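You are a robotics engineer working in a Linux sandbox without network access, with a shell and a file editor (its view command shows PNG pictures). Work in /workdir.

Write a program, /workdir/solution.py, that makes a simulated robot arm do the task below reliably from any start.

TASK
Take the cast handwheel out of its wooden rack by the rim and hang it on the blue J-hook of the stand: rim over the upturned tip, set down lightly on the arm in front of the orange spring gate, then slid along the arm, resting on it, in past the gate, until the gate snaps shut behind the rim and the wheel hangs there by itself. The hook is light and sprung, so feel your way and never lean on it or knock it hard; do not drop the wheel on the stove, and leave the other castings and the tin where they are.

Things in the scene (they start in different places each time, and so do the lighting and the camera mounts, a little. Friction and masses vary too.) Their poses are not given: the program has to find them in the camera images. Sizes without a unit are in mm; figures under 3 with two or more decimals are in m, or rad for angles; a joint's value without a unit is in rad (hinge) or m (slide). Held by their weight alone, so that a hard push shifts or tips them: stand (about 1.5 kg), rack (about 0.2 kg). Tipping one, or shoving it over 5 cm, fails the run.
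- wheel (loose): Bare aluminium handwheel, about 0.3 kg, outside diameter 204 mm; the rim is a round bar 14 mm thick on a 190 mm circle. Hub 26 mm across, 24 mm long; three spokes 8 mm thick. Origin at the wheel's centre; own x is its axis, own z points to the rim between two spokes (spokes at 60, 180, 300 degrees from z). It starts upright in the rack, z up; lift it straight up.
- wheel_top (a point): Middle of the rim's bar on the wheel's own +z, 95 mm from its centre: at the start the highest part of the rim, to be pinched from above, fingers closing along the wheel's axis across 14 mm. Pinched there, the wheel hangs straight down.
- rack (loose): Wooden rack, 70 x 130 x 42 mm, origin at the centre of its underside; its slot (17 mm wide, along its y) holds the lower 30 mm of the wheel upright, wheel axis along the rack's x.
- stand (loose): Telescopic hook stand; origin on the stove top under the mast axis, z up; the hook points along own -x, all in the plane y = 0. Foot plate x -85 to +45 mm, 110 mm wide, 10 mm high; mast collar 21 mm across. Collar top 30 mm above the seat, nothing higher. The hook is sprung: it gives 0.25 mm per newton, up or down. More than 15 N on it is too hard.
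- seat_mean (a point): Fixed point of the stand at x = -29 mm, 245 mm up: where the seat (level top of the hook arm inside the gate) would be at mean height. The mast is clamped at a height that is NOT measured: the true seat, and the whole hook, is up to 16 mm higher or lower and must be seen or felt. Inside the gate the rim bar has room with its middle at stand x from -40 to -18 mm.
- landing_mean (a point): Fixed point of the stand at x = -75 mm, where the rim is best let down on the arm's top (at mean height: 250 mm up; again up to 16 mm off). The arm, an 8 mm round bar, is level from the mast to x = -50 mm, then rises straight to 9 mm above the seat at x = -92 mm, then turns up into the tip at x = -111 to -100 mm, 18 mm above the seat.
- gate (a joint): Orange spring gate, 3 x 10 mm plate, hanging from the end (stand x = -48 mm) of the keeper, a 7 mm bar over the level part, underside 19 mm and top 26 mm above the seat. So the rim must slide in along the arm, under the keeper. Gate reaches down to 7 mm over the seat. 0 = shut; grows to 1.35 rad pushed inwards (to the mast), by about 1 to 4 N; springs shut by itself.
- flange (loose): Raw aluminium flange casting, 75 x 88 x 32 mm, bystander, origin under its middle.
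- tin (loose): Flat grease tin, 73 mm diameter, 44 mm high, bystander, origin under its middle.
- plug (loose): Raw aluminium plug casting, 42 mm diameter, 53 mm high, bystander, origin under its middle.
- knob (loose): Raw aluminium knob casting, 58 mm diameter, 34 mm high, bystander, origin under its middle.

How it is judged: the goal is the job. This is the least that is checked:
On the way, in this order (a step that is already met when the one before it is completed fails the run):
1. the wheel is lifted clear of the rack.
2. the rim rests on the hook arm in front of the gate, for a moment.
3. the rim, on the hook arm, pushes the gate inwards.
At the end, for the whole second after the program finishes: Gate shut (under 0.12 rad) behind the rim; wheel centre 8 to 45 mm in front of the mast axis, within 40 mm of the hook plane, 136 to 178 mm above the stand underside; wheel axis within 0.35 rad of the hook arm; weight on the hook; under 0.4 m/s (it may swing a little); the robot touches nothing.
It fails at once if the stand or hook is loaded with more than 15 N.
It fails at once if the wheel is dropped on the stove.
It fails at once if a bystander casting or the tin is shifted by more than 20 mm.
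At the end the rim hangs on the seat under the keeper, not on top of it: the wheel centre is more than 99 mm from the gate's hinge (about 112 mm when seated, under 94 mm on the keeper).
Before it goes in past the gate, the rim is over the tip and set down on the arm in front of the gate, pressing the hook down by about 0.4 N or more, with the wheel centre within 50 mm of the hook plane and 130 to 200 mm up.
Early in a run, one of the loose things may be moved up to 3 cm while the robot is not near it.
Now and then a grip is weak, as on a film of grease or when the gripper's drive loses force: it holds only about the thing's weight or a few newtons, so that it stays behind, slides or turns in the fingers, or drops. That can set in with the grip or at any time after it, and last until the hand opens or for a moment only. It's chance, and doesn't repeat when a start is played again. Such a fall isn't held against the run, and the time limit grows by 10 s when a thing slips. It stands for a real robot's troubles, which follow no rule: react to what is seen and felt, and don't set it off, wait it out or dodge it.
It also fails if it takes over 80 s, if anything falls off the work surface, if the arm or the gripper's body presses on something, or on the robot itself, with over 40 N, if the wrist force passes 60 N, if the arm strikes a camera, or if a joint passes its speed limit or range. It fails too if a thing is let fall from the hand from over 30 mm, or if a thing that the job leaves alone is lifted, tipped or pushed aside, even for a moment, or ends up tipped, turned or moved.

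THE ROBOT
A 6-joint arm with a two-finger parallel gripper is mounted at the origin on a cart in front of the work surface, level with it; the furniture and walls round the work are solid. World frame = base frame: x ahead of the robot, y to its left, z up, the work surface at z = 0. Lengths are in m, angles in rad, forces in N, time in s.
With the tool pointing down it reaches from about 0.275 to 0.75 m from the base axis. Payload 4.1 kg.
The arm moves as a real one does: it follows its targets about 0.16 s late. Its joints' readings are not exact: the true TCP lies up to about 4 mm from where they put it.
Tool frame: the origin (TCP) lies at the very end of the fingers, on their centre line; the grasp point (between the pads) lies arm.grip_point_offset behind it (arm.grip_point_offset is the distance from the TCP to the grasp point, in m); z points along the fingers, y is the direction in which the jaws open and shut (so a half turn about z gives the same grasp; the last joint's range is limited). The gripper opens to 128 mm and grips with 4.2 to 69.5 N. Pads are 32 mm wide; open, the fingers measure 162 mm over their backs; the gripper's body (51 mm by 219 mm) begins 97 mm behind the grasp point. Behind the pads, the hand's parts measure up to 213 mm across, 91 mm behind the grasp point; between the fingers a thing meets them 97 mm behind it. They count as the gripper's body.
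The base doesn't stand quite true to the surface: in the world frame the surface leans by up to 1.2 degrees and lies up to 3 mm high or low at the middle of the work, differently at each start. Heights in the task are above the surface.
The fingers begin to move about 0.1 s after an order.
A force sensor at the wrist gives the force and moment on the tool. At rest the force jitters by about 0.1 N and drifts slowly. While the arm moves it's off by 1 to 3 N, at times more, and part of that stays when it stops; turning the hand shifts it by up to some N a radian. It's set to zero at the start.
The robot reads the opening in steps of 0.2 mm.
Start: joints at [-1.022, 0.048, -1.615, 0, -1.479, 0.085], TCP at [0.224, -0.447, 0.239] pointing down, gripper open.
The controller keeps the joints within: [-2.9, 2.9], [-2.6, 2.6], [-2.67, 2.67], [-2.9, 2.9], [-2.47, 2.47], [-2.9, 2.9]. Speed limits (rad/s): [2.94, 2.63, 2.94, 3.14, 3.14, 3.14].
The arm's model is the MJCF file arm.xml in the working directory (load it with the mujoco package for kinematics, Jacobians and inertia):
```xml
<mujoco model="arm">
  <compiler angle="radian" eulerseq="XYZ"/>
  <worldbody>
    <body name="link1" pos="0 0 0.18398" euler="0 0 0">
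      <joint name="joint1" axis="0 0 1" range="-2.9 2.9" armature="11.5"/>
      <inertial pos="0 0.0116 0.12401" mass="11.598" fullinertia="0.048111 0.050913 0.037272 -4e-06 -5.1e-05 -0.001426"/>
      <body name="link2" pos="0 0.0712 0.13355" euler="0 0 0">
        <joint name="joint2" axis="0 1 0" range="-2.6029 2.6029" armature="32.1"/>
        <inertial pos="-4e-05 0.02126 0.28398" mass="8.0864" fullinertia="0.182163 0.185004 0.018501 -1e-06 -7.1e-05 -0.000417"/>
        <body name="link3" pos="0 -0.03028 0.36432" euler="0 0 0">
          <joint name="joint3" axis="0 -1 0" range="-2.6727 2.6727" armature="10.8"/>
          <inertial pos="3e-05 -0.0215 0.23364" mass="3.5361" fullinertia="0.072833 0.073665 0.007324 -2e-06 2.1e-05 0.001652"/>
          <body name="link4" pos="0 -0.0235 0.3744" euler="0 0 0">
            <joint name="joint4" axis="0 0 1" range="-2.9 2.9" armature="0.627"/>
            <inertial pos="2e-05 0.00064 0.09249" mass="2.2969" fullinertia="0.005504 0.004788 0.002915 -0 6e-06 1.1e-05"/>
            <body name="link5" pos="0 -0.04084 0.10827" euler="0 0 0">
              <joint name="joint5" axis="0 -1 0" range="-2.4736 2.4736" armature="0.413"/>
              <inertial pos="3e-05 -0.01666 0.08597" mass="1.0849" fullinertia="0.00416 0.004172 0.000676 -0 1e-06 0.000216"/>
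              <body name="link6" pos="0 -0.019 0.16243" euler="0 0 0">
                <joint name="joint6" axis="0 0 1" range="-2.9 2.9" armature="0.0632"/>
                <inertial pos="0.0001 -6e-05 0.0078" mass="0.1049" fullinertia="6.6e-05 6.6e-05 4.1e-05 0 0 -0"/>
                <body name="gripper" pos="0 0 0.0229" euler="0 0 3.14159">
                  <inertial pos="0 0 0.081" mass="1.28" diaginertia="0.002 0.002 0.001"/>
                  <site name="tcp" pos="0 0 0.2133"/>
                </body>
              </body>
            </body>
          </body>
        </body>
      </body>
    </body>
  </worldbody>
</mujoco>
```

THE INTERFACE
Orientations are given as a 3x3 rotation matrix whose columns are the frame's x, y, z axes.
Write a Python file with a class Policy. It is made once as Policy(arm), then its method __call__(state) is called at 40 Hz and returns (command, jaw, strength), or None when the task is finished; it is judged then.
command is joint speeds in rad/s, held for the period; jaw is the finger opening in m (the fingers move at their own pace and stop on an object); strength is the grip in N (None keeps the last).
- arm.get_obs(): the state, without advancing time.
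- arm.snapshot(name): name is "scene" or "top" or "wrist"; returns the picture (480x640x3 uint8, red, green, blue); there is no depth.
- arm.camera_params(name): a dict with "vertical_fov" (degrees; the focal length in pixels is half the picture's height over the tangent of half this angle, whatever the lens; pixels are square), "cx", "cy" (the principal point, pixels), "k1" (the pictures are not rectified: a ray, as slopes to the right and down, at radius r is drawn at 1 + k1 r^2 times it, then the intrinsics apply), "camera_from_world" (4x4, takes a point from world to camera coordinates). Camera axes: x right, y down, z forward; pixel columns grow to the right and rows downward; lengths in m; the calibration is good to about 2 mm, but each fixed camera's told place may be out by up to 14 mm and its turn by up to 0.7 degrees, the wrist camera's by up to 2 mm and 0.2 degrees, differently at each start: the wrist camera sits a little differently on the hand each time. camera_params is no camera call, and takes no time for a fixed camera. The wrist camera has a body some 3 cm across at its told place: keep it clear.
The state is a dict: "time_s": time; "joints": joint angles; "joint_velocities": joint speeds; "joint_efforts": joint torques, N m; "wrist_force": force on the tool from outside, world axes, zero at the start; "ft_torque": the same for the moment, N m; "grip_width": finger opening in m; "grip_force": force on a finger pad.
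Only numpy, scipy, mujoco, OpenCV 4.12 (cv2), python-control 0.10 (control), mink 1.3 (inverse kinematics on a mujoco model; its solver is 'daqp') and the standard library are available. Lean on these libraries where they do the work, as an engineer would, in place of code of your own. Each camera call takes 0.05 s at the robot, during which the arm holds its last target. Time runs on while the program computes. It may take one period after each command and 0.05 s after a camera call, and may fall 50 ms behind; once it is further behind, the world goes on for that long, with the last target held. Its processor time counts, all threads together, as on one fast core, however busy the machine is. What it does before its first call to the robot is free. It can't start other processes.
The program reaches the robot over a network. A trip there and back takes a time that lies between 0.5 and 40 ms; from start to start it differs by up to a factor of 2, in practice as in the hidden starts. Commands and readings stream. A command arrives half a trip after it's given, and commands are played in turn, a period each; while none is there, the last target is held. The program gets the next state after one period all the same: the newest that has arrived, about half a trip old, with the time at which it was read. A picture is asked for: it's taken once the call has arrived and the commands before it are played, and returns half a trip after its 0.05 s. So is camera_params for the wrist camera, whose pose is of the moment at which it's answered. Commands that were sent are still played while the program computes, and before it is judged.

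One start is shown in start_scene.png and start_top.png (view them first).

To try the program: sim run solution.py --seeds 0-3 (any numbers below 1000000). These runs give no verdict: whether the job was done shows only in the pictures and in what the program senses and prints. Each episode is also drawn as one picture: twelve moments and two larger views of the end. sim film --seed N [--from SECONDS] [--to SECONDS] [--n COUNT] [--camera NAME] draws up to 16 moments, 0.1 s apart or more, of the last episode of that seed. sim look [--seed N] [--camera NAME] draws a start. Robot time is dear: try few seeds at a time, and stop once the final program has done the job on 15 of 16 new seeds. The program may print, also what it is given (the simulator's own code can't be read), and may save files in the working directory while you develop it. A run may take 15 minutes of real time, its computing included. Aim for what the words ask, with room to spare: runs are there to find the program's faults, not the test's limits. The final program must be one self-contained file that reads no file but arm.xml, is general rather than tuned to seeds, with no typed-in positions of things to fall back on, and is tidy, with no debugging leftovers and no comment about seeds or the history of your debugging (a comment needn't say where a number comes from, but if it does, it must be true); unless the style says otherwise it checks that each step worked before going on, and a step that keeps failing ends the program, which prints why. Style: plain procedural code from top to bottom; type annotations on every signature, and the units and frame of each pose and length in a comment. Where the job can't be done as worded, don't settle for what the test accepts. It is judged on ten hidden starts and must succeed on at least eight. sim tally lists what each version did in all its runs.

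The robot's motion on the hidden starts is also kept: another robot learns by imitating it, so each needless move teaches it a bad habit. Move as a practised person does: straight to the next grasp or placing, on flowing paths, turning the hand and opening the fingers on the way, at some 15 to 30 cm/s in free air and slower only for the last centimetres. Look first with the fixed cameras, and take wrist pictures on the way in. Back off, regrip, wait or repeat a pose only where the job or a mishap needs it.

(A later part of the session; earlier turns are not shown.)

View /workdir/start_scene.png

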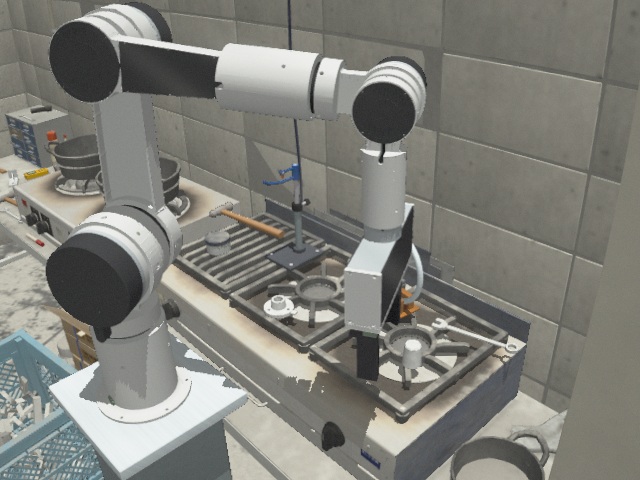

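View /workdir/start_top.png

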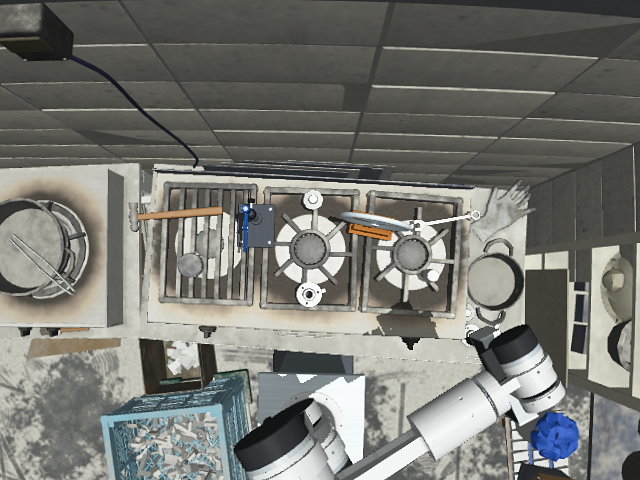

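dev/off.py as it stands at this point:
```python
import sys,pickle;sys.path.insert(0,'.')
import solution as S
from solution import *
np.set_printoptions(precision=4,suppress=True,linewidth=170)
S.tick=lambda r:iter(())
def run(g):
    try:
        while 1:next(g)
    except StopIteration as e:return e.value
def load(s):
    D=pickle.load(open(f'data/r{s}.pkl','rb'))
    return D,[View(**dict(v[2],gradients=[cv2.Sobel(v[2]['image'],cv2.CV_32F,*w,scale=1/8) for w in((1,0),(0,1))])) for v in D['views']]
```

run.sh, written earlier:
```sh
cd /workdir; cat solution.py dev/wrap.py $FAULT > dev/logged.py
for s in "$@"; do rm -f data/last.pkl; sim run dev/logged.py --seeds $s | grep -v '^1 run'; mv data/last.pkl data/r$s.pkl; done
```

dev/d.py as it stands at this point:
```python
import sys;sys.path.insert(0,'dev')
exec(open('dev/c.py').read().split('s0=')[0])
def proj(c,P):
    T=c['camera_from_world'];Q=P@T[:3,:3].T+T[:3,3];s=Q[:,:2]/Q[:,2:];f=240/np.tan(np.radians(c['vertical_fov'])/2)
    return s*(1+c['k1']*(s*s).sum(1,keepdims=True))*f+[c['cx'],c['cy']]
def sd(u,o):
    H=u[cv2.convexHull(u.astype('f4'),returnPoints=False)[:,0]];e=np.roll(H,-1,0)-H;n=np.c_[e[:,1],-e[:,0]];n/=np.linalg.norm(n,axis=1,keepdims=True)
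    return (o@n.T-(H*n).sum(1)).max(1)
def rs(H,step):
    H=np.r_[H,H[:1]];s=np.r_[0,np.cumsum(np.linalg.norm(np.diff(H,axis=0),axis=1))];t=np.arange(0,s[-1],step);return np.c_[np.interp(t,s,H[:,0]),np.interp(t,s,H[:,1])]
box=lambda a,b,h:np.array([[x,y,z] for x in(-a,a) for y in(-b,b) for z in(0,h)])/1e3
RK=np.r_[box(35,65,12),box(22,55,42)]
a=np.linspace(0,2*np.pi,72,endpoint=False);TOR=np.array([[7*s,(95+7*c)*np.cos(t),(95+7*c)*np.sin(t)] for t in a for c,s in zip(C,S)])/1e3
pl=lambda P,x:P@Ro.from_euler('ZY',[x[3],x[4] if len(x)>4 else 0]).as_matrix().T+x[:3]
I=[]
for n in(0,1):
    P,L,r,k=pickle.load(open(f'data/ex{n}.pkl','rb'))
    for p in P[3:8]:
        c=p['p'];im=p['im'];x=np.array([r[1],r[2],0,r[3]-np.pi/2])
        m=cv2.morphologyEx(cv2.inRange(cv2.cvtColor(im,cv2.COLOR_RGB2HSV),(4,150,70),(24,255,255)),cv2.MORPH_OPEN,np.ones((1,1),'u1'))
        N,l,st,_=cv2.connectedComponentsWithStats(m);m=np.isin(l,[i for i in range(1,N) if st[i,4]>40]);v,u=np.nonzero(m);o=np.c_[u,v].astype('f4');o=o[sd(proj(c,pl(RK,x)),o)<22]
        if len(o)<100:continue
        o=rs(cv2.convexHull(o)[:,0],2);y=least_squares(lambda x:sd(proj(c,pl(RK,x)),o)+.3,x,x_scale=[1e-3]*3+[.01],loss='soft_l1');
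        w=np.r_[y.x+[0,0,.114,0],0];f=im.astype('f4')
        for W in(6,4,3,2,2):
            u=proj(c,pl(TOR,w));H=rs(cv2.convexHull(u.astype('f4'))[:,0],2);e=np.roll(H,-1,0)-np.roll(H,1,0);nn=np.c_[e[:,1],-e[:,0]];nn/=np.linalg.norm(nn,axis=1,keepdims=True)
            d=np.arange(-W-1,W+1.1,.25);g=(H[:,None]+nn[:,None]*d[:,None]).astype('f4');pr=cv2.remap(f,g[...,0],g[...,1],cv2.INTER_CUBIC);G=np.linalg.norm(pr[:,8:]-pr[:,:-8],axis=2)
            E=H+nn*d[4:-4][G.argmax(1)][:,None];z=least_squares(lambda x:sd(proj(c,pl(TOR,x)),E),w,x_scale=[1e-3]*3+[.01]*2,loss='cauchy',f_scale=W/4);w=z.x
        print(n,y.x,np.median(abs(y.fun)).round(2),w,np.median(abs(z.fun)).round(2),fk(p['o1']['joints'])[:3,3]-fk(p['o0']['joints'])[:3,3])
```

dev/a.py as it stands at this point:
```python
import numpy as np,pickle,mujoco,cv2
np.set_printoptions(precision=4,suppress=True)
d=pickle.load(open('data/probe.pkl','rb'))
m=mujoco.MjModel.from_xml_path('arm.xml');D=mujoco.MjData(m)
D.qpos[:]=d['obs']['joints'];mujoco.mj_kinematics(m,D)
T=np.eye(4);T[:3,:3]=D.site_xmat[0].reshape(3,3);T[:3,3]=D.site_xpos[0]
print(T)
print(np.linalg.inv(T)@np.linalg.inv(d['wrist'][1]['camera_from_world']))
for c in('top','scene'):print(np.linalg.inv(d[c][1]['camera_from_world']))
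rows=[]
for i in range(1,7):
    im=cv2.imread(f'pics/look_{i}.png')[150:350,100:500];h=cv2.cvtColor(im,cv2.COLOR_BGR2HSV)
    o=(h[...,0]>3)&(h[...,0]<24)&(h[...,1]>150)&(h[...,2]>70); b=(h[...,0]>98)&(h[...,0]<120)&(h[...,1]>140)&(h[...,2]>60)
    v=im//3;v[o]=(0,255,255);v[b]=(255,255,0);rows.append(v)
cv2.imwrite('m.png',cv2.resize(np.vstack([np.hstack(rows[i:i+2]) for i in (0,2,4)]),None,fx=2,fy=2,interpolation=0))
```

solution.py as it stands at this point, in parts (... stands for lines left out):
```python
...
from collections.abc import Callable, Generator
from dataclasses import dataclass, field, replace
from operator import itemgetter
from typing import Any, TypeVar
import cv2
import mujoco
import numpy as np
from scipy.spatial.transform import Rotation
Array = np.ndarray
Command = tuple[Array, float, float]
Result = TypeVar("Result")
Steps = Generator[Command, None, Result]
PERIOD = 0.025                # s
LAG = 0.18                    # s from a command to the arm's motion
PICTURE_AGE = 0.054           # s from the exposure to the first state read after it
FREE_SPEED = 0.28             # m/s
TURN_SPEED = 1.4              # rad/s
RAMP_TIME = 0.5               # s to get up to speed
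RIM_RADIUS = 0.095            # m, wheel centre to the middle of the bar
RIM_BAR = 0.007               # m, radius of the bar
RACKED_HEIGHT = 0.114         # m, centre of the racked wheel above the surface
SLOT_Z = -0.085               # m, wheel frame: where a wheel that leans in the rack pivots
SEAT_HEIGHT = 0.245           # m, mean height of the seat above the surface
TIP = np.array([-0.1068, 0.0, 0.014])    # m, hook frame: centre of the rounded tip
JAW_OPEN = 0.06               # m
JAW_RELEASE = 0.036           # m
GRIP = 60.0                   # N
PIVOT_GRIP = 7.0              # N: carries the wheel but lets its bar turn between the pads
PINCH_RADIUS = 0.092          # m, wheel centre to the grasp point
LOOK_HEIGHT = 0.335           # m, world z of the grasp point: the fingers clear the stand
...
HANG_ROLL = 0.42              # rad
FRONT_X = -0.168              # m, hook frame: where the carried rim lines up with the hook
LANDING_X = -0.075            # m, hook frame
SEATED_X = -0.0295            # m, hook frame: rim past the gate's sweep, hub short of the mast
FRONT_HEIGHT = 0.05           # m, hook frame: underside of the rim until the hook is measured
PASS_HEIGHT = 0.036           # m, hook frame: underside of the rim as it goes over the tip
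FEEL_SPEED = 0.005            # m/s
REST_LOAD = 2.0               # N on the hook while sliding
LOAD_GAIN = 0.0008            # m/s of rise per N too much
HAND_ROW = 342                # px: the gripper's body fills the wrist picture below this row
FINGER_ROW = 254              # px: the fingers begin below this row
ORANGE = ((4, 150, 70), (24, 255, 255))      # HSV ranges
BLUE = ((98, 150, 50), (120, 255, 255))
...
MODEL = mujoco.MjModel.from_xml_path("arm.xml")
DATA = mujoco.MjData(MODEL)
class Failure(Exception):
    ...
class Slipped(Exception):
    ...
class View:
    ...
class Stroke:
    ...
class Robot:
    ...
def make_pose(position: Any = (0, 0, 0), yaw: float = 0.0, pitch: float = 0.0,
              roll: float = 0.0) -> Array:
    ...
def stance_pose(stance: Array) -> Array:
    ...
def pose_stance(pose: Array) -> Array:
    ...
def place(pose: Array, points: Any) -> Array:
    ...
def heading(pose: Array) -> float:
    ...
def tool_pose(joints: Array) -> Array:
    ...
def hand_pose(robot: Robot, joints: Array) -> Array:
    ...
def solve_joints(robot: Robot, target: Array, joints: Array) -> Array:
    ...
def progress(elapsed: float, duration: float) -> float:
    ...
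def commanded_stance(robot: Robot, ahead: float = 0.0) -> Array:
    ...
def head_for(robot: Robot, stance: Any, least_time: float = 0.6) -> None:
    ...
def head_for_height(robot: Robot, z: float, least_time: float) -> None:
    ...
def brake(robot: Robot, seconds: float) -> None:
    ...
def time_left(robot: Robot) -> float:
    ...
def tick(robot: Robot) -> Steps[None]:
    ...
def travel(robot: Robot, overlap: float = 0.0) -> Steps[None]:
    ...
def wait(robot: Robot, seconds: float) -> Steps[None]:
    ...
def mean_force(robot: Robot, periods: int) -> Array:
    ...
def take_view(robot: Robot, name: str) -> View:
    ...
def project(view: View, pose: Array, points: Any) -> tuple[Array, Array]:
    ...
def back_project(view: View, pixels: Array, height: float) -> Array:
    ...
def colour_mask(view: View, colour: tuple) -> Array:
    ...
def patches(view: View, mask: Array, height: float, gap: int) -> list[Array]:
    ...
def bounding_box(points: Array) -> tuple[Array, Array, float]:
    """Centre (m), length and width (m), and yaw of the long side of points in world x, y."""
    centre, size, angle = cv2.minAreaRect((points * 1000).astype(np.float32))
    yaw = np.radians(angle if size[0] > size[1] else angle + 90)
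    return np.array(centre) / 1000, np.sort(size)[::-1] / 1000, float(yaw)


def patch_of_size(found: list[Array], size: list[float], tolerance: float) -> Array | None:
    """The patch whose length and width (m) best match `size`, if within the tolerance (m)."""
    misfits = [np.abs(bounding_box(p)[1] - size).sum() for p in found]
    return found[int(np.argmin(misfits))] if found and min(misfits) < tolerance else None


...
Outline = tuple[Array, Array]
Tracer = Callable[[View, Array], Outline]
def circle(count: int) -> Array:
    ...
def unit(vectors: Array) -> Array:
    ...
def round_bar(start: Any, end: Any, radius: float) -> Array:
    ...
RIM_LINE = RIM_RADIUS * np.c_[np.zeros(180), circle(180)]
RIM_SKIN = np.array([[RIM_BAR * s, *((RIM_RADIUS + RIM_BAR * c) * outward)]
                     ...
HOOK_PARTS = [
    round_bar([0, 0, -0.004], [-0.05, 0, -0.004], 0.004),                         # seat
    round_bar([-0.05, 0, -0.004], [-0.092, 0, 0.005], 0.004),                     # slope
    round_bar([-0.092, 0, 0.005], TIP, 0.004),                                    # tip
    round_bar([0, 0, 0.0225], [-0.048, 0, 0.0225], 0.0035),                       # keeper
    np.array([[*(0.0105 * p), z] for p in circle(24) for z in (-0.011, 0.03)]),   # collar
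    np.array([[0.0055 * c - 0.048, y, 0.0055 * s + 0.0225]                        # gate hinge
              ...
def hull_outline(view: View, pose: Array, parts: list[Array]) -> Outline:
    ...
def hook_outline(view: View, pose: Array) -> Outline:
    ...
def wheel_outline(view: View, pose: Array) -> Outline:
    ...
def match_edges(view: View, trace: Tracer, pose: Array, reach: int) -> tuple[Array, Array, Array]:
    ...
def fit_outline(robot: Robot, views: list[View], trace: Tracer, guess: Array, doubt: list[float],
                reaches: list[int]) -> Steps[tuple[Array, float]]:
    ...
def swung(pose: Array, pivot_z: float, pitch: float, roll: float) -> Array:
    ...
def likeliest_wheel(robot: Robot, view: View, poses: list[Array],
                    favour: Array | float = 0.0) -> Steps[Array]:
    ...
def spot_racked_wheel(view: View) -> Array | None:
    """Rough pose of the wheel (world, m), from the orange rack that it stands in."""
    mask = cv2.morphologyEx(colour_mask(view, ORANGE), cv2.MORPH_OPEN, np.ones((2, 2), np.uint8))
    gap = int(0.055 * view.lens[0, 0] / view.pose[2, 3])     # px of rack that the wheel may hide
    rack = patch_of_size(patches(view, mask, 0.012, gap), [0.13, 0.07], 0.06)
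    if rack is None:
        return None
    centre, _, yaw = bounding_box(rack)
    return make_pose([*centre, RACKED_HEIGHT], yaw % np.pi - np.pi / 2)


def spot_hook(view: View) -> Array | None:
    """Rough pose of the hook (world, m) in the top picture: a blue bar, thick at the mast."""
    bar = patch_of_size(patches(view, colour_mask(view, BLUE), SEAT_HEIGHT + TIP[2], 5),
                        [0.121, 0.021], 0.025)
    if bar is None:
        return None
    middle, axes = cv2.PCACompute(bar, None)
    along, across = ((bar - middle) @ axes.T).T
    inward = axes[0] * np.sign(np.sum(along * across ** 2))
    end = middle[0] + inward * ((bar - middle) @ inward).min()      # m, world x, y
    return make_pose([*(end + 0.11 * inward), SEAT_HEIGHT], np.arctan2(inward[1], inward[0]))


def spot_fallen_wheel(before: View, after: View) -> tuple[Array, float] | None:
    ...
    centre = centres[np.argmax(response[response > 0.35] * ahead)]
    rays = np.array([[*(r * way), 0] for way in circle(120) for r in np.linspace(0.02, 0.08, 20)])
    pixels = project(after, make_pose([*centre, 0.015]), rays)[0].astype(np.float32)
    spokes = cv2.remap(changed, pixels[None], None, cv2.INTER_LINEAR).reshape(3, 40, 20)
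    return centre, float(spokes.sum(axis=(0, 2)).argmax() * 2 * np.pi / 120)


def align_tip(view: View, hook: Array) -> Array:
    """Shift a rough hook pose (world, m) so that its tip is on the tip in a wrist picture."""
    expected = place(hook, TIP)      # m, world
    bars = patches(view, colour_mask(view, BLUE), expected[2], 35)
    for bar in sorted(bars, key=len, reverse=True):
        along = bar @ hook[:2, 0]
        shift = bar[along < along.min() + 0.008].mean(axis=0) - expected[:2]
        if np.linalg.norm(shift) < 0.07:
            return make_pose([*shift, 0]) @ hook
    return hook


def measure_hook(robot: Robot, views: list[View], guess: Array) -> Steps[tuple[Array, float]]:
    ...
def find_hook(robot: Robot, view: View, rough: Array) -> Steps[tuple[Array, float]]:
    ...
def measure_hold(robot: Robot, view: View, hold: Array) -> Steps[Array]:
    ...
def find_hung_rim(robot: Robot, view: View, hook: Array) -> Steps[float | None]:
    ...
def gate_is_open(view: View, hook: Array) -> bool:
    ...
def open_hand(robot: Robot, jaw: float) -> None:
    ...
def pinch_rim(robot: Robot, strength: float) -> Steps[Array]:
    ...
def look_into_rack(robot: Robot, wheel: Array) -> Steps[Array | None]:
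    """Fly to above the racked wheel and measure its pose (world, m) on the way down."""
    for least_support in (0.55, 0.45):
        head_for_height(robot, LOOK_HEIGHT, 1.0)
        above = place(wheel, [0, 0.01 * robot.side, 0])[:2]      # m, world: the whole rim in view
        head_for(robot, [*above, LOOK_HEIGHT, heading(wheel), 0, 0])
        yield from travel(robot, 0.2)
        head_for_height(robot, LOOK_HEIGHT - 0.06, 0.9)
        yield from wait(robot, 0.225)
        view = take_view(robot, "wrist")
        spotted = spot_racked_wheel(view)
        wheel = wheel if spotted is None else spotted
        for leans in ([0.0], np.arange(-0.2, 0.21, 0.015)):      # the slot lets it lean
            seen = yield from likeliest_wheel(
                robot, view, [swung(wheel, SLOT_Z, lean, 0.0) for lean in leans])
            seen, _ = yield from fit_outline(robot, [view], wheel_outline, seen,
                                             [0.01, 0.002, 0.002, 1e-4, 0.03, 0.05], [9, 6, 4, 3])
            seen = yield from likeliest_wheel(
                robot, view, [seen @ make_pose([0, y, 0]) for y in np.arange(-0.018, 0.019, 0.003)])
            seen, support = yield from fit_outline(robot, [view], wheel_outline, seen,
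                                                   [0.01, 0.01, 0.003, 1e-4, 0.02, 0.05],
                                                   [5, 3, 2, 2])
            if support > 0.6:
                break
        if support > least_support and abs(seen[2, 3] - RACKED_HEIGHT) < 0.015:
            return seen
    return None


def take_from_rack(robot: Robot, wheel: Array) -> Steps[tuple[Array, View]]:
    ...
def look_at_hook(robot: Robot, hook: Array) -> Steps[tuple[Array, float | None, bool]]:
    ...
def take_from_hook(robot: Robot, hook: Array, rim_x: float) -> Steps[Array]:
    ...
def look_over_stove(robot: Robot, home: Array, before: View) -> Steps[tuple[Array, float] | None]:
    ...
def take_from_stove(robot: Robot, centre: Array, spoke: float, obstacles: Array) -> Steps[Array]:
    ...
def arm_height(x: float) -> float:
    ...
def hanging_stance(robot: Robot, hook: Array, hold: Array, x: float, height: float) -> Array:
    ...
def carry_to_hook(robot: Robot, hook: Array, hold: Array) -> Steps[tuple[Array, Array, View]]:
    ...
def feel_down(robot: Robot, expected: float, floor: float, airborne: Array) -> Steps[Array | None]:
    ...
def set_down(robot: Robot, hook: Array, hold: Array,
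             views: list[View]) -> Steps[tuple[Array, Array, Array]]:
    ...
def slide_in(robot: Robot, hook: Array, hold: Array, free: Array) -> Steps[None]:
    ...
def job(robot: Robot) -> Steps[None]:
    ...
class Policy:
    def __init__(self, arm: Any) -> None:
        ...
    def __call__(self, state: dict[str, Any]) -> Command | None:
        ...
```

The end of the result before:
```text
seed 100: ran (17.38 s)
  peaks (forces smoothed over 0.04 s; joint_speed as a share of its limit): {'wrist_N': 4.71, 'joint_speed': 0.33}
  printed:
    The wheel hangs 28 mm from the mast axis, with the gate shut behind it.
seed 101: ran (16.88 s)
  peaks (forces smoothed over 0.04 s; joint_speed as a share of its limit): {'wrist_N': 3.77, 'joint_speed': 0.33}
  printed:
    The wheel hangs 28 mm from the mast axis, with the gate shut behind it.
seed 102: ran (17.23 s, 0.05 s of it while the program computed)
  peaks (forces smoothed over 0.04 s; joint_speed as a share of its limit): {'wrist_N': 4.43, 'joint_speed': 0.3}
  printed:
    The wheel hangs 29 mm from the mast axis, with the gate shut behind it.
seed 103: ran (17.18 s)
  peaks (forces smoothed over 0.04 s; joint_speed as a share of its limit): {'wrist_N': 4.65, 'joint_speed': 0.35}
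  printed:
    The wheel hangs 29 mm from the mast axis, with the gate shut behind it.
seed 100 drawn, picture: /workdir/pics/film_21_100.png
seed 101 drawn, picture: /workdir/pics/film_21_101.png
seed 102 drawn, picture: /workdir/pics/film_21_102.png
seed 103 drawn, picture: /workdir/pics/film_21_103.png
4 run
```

```bash
cd /workdir; cat > dev/ends.py <<'E'
import cv2,glob,sys,os,numpy as np
I=[]
for s in sys.argv[1:]:
    im=cv2.imread(max(glob.glob(f'pics/film_*_{s}.png'),key=os.path.getmtime));c=np.hstack([im[735:1005,130:470],im[755:1025,700:1080]]);c=cv2.resize(c,None,fx=1.3,fy=1.3);cv2.putText(c,s,(5,25),0,.8,(0,255,255),2);I.append(c)
cv2.imwrite('m.png',np.vstack([np.hstack(I[i:i+2]) for i in range(0,len(I),2)]))
E
sim run solution.py --seeds 104-107 | grep -v drawn; python dev/ends.py $(seq 100 107)
```

View /workdir/m.png

```text
seed 104: ran (6.49 s)
  peaks (forces smoothed over 0.04 s; joint_speed as a share of its limit): {'wrist_N': 1.29, 'joint_speed': 0.3}
  printed:
    Stopped: the wheel could not be made out in its rack.
seed 105: ran (18.62 s)
  peaks (forces smoothed over 0.04 s; joint_speed as a share of its limit): {'wrist_N': 4.11, 'joint_speed': 0.32}
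  printed:
    The wheel hangs 28 mm from the mast axis, with the gate shut behind it.
seed 106: ran (16.21 s)
  peaks (forces smoothed over 0.04 s; joint_speed as a share of its limit): {'wrist_N': 4.12, 'joint_speed': 0.34}
  printed:
    The wheel hangs 29 mm from the mast axis, with the gate shut behind it.
seed 107: ran (17.27 s)
  peaks (forces smoothed over 0.04 s; joint_speed as a share of its limit): {'wrist_N': 3.81, 'joint_speed': 0.31}
  printed:
    The wheel hangs 28 mm from the mast axis, with the gate shut behind it.
4 run
```

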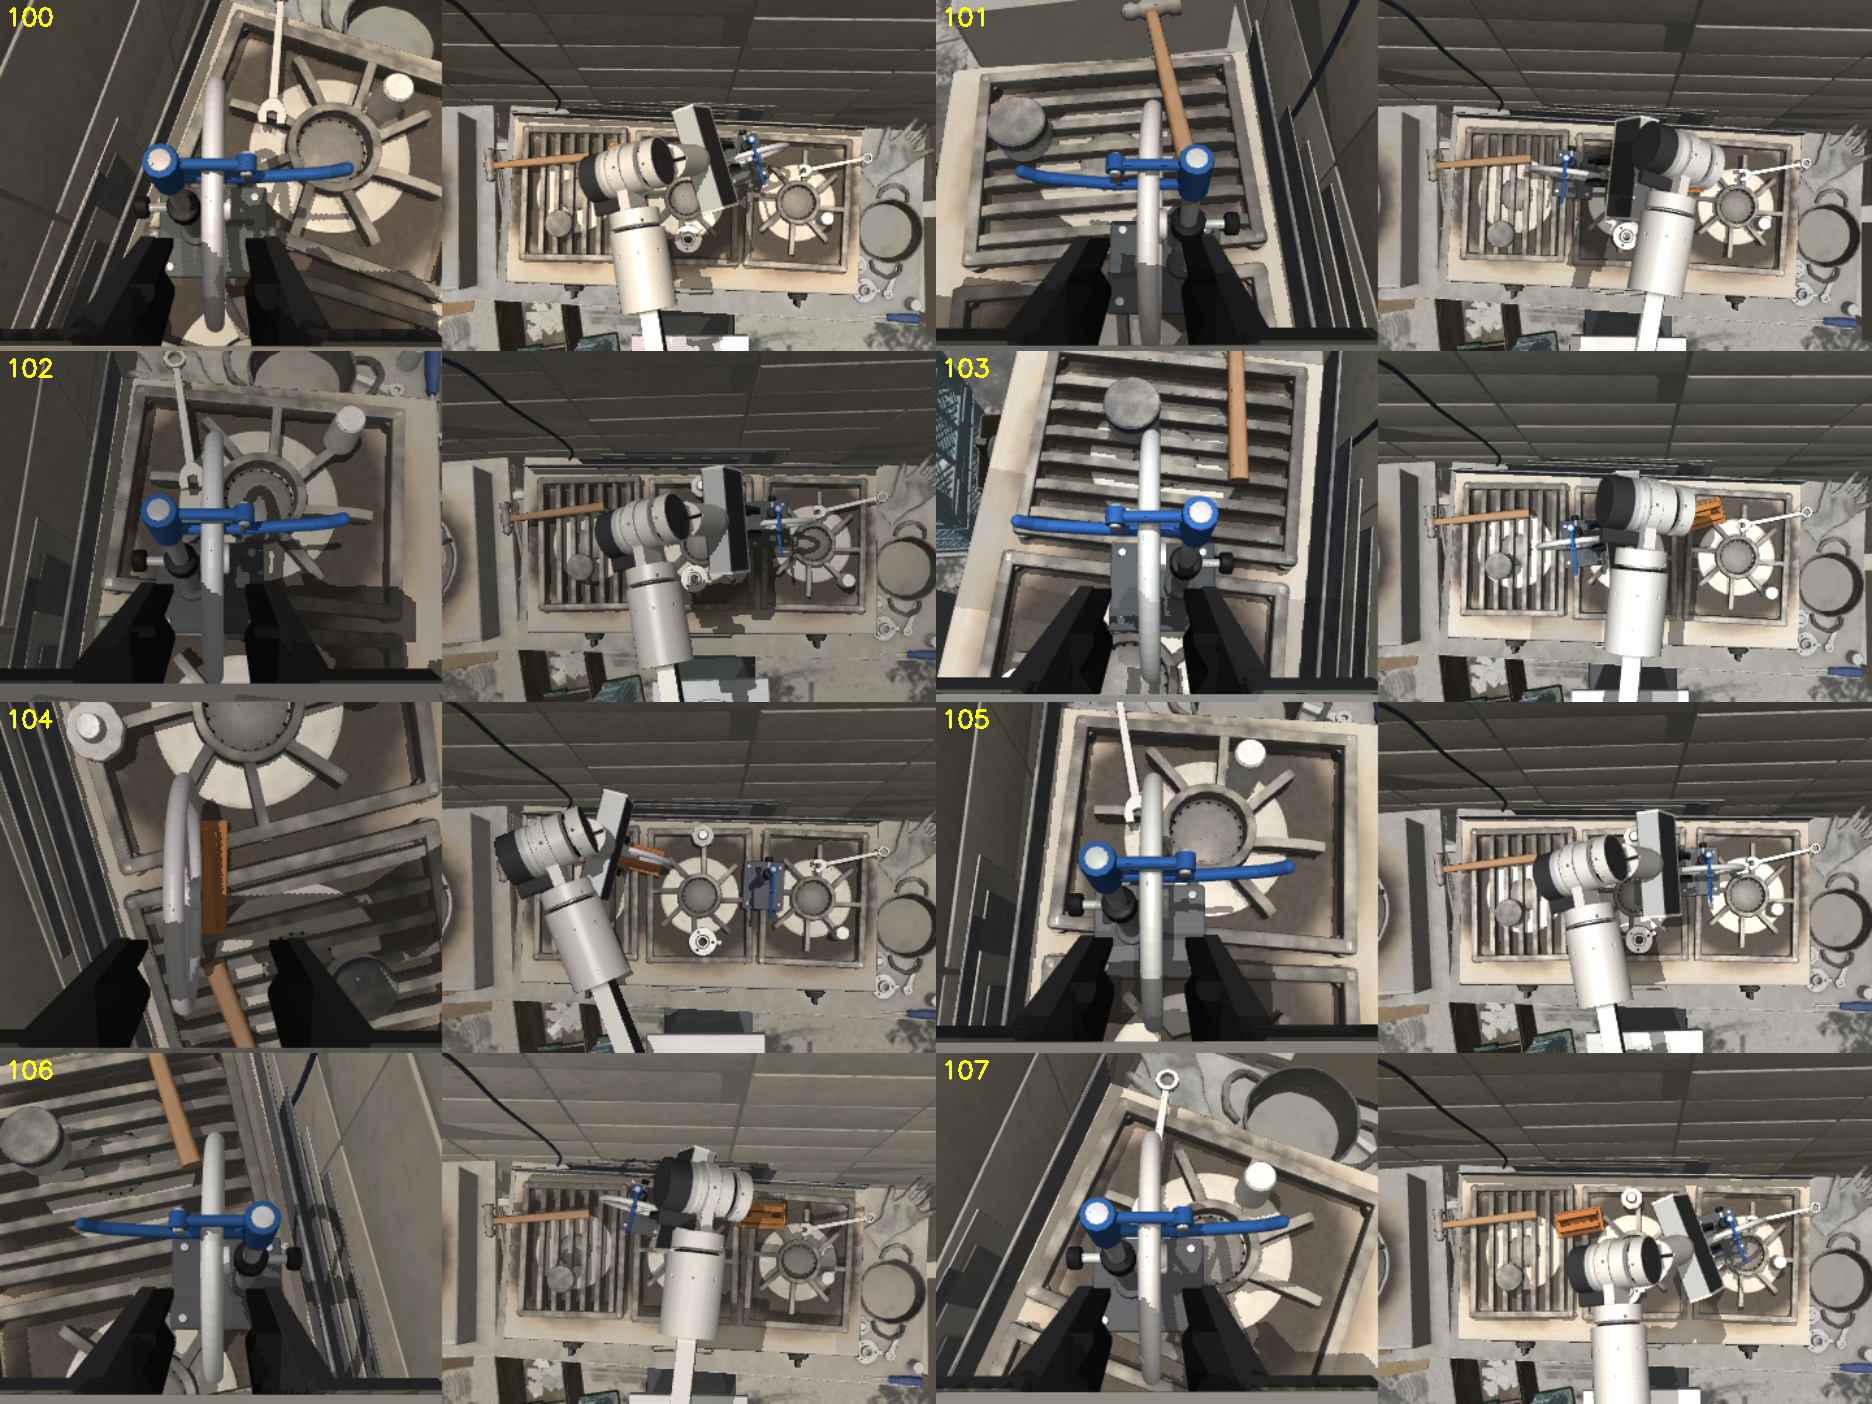

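```bash
cd /workdir; cat dev/ed.py - > dev/edit8.py <<'E'
def between(a,b,new): i=s.index(a);rep(s[i:s.index(b,i)],new)
between('    centre, _, yaw = bounding_box(rack)','def spot_hook','''    centre, size, yaw = bounding_box(rack)
    wheel = make_pose([*centre, RACKED_HEIGHT], yaw % np.pi - np.pi / 2)
    # Any width that is missing is hidden by the wheel, on the side away from the camera.
    away = np.sign((centre - view.pose[:2, 3]) @ wheel[:2, 0])
    return wheel @ make_pose([away * max(0.0, 0.066 - size[1]) / 2, 0, 0])


''')
rep('[0.13, 0.07], 0.06)','[0.13, 0.07], [0.03, 0.055])');rep('[0.121, 0.021], 0.025)','[0.121, 0.021], [0.015, 0.015])')
between('def patch_of_size','# ------','''def patch_of_size(found: list[Array], size: list[float], tolerance: list[float]) -> Array | None:
    """The patch whose length and width (m) best match `size`, if within the tolerances (m)."""
    misfits = [np.max(np.abs(bounding_box(p)[1] - size) / tolerance) for p in found]
    return found[int(np.argmin(misfits))] if found and min(misfits) < 1 else None


''')
between('        for leans in (','        if support > least_support','        seen, support = yield from find_racked_wheel(robot, view, wheel)\n')
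rep('def align_tip','''def find_racked_wheel(robot: Robot, view: View, rough: Array) -> Steps[tuple[Array, float]]:
    """Pose (world, m) of the racked wheel and its support, widening the search until it fits."""
    shifted = [rough @ make_pose([x, 0, 0]) for x in np.arange(-0.036, 0.037, 0.002)]
    leaning = [swung(rough, SLOT_Z, lean, 0.0) for lean in np.arange(-0.2, 0.21, 0.015)]
    fits = []
    for guesses, span in (([rough], 0.018), (shifted + leaning, 0.036)):      # m along the slot
        wheel = yield from likeliest_wheel(robot, view, guesses)
        wheel, _ = yield from fit_outline(robot, [view], wheel_outline, wheel,
                                          [0.01, 0.002, 1e-4, 1e-4, 0.03, 0.05], [9, 6, 4, 3])
        wheel = yield from likeliest_wheel(
            robot, view, [wheel @ make_pose([0, y, 0]) for y in np.arange(-span, span, 0.002)])
        fits.append((yield from fit_outline(robot, [view], wheel_outline, wheel,
                                            [0.01, 0.01, 0.002, 1e-4, 0.02, 0.05], [5, 3, 2, 2])))
        if fits[-1][1] > 0.62:
            break
    return max(fits, key=itemgetter(1))


def align_tip''')
E
python dev/edit8.py; bash dev/run.sh 104
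cat > dev/k.py <<'E'
from off import *
import glob,subprocess
def mk(im,c,row):
    f=240/np.tan(np.radians(c['vertical_fov'])/2)
    return View(im,[cv2.Sobel(im,cv2.CV_32F,*w,scale=1/8) for w in((1,0),(0,1))],np.array([[f,0,c['cx']],[0,f,c['cy']],[0,0,1]]),np.array([c['k1'],0,0,0]),np.linalg.inv(c['camera_from_world']),None,row)
W=[(f'ex{n}',mk(p['im'],p['p'],342)) for n in(0,1) for p in pickle.load(open(f'data/ex{n}.pkl','rb'))[0][3:8]]+[(s,load(s)[1][1]) for s in(2,3,4,5,6,7,8,104)]
rng=np.random.default_rng(0)
for s,v in W:
    r=spot_racked_wheel(v)
    if r is None:print(s,None);continue
    w,u=run(find_racked_wheel(None,v,r));o=[]
    for _ in range(6):
        w2,u2=run(find_racked_wheel(None,v,r@make_pose([*rng.uniform(-.025,.025,2),0],rng.uniform(-.03,.03))));o.append(f'{np.linalg.norm(place(w2,[0,0,.095])-place(w,[0,0,.095]))*1e3:.0f}({u2:.2f})')
    print(s,((w-r)[:3,3]*1e3).round(1),round(u,2),*o)
c=pickle.load(open('data/probe.pkl','rb'))['top'][1]
for s in range(300,324):
    f=subprocess.run(f'sim look --seed {s} --camera top',shell=True,capture_output=True,text=True).stdout.split()[-1];v=mk(cv2.imread(f)[...,::-1].copy(),c,480);r,h=spot_racked_wheel(v),spot_hook(v)
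    m=cv2.morphologyEx(colour_mask(v,ORANGE),cv2.MORPH_OPEN,np.ones((2,2),'u1'))
    print(s,*[None if p is None else pose_stance(p)[[0,1,3]] for p in(r,h)],*[bounding_box(p)[1].round(3) for p in patches(v,m,.012,18)+patches(v,colour_mask(v,BLUE),.259,5)])
E
python dev/k.py
```

```text
seed 104: ran (17.8 s)
  peaks (forces smoothed over 0.04 s; joint_speed as a share of its limit): {'wrist_N': 5.15, 'joint_speed': 0.31}
  printed:
    3.36 wheel [0.6039 0.1797 0.114 ] [-0.214  0.02   0.   ] d [-0.7  0.8  0. ] 0.35
    3.48 wheel [0.6019 0.1712 0.1142] [-0.216  0.021 -0.   ] d [-0.3 -0.7  0.2] 0.43
    3.78 wheel [0.6297 0.1761 0.114 ] [-0.257  0.009 -0.   ] d [-0.1  3.7  0. ] 0.64
    3.98 wheel [0.6296 0.1761 0.1152] [-0.256  0.008  0.   ] d [-0.1  0.   1.2] 0.7
    8.07 hook [ 0.5747 -0.1645  0.2514] [-0.052 -0.002  0.001] d [ 0.2 -0.1 -1.6] 0.95
    8.12 wheel [ 0.4164 -0.151   0.2078] [-0.059 -0.001 -0.416] d [ 0.5 -0.  -0. ] 0.64
    8.34 wheel [ 0.4166 -0.1497  0.2072] [-0.059 -0.001 -0.401] d [ 0.1  0.  -0. ] 0.67
    HOLD [-0.     -0.0008 -0.094 ] -> [ 0.0006  0.0006 -0.094  -0.0016  0.0022  0.015 ]
    9.52 hook [ 0.5731 -0.1641  0.2533] [-0.053  0.    -0.001] d [-1.6  0.4  1.9] 0.89
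    9.57 wheel [ 0.4977 -0.1619  0.1982] [-0.055  0.002 -0.42 ] d [-0.2 -0.   0. ] 0.6
    9.79 wheel [ 0.4977 -0.1625  0.1985] [-0.055  0.002 -0.435] d [-0.   0.6 -0.3] 0.64
    HOLD [ 0.0006  0.0006 -0.094 ] -> [ 0.0003 -0.0001 -0.094  -0.0038  0.0041 -0.    ]
    TOUCH 11.9917 [0.5 0.  1.5] [-0.16  0.03 -3.78]
    GATE open False
    16.25 hook [ 0.5722 -0.1646  0.2534] [-0.053  0.001 -0.003] d [-0.9 -0.4  0.1] 0.79
    16.45 wheel [ 0.5438 -0.166   0.1624] [-0.058  0.    -0.003] d [-0.4 -2.7 -3. ] 0.69
    16.5 wheel [ 0.5436 -0.1665  0.1604] [-0.06   0.003 -0.003] d [-0.2 -0.5 -2. ] 0.62
    GATE open False
    END rim x -0.028158741295348406 hook moved [-0.9 -0.4  0.1]
    The wheel hangs 28 mm from the mast axis, with the gate shut behind it.
seed 104 drawn, picture: /workdir/pics/film_26_104.png
ex0 [ 7.2  1.4 -2.5] 0.46 2(0.48) 17(0.41) 17(0.44) 21(0.43) 28(0.37) 49(0.37)
ex0 [5.4 1.1 0.4] 0.42 0(0.51) 0(0.55) 0(0.45) 1(0.59) 0(0.55) 3(0.57)
ex0 [ 4.6  0.1 -0.3] 0.63 0(0.62) 0(0.68) 0(0.66) 17(0.69) 16(0.65) 0(0.62)
ex0 [ 4.6  2.1 -0.2] 0.66 19(0.47) 12(0.62) 13(0.64) 12(0.59) 19(0.49) 0(0.59)
ex0 [3.6 0.5 0.9] 0.67 37(0.45) 0(0.66) 0(0.66) 0(0.67) 2(0.57) 0(0.64)
ex1 [-21.2 -23.9  -0. ] 0.44 47(0.50) 24(0.48) 46(0.69) 12(0.51) 39(0.68) 0(0.44)
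ex1 [ 4.  -0.7 -0.3] 0.75 0(0.79) 0(0.74) 0(0.75) 0(0.73) 0(0.77) 0(0.74)
ex1 [ 3.  -0.5 -0.9] 0.86 0(0.84) 0(0.88) 0(0.88) 0(0.90) 0(0.88) 0(0.90)
ex1 [ 3.5  1.2 -2.7] 0.71 0(0.71) 0(0.71) 2(0.74) 0(0.71) 22(0.57) 3(0.74)
ex1 [ 2.6 -0.7 -0.6] 0.77 0(0.79) 13(0.44) 0(0.78) 0(0.78) 0(0.80) 0(0.80)
2 [ 0.2 -2.9 -0.9] 0.83 16(0.64) 0(0.83) 1(0.80) 0(0.83) 0(0.83) 9(0.75)
3 [-2.8  1.7 -0.4] 0.73 1(0.74) 0(0.74) 1(0.73) 0(0.74) 19(0.54) 1(0.75)
4 [ 2.8 -1.1 -0.3] 0.82 8(0.62) 18(0.65) 0(0.82) 0(0.82) 0(0.84) 0(0.82)
5 [-0.8 -0.9 -2.9] 0.8 0(0.81) 17(0.63) 4(0.69) 0(0.81) 14(0.63) 16(0.66)
6 [ 3.1 -0.9  1.9] 0.73 15(0.55) 37(0.50) 0(0.74) 15(0.52) 15(0.61) 1(0.74)
7 [ 0.9 -2.7  0.1] 0.84 14(0.67) 0(0.84) 15(0.66) 0(0.83) 15(0.62) 24(0.64)
8 None
104 None
300 [ 0.5686 -0.1507 -0.1879] None [0.115 0.028]
301 [ 0.6075 -0.1545  0.3029] [ 0.5842  0.1352 -0.3152] [0.128 0.068] [0.116 0.022]
302 [ 0.5515 -0.1701 -0.0179] [0.6225 0.1841 0.1213] [0.209 0.023] [0.125 0.065] [0.116 0.018]
303 [ 0.5752 -0.1892 -0.1828] [0.5541 0.1626 0.2215] [0.127 0.03 ] [0.12  0.019]
304 [0.5557 0.2185 0.0837] [ 0.5463 -0.1136 -0.3657] [0.126 0.067] [0.115 0.017]
305 [ 0.5049 -0.126  -0.0187] [ 0.5883  0.1986 -0.0185] [0.128 0.065] [0.115 0.02 ]
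306 [ 0.5776 -0.1198  0.2087] [ 0.5396  0.1686 -0.3693] [0.127 0.067] [0.114 0.018]
307 [0.5876 0.1972 0.2716] [ 0.5653 -0.1583  0.208 ] [0.125 0.067] [0.115 0.018]
308 [ 0.5406 -0.1758 -0.0213] [0.6041 0.1808 0.1586] [0.125 0.068] [0.117 0.019]
309 [0.5576 0.1196 0.0474] [ 0.5622 -0.1607 -0.1779] [0.126 0.068] [0.116 0.021]
310 [0.5412 0.2158 0.1373] [ 0.5441 -0.1606  0.1411] [0.129 0.068] [0.118 0.021]
311 [0.5308 0.1714 0.0972] [ 0.5341 -0.1286 -0.3348] [0.125 0.066] [0.116 0.019]
312 [ 0.5588  0.1558 -0.3503] [ 0.573  -0.1718  0.0652] [0.127 0.068] [0.114 0.02 ]
313 [ 0.5673  0.1658 -0.089 ] [ 0.5804 -0.1608  0.1065] [0.124 0.068] [0.115 0.021]
314 [ 0.5206 -0.1836  0.0117] [ 0.6195  0.1694 -0.1662] [0.125 0.067] [0.116 0.018]
315 [0.5887 0.1888 0.1329] [ 0.6084 -0.1471  0.1241] [0.128 0.03 ] [0.118 0.018]
316 [0.6138 0.1458 0.0076] [ 0.5596 -0.1258  0.2616] [0.123 0.029] [0.117 0.021]
317 [ 0.5187 -0.1438  0.1877] [ 0.6067  0.1695 -0.1544] [0.126 0.068] [0.116 0.018]
318 [ 0.6277  0.1923 -0.3848] [ 0.5743 -0.1367 -0.0482] [0.123 0.046] [0.114 0.018]
319 [ 0.538  -0.1539 -0.1705] [0.5516 0.2076 0.1283] [0.127 0.068] [0.116 0.018]
320 [ 0.5561 -0.1784  0.0915] [0.6085 0.1873 0.2102] [0.128 0.069] [0.118 0.02 ]
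321 [ 0.5475 -0.1113  0.1459] [ 0.5808  0.2094 -0.211 ] [0.126 0.067] [0.114 0.018]
322 [ 0.5579 -0.1989 -0.232 ] None [0.128 0.068] [0.099 0.015]
323 [ 0.5348 -0.1269  0.1603] [0.5704 0.2034 0.3023] [0.127 0.067] [0.118 0.021]
```

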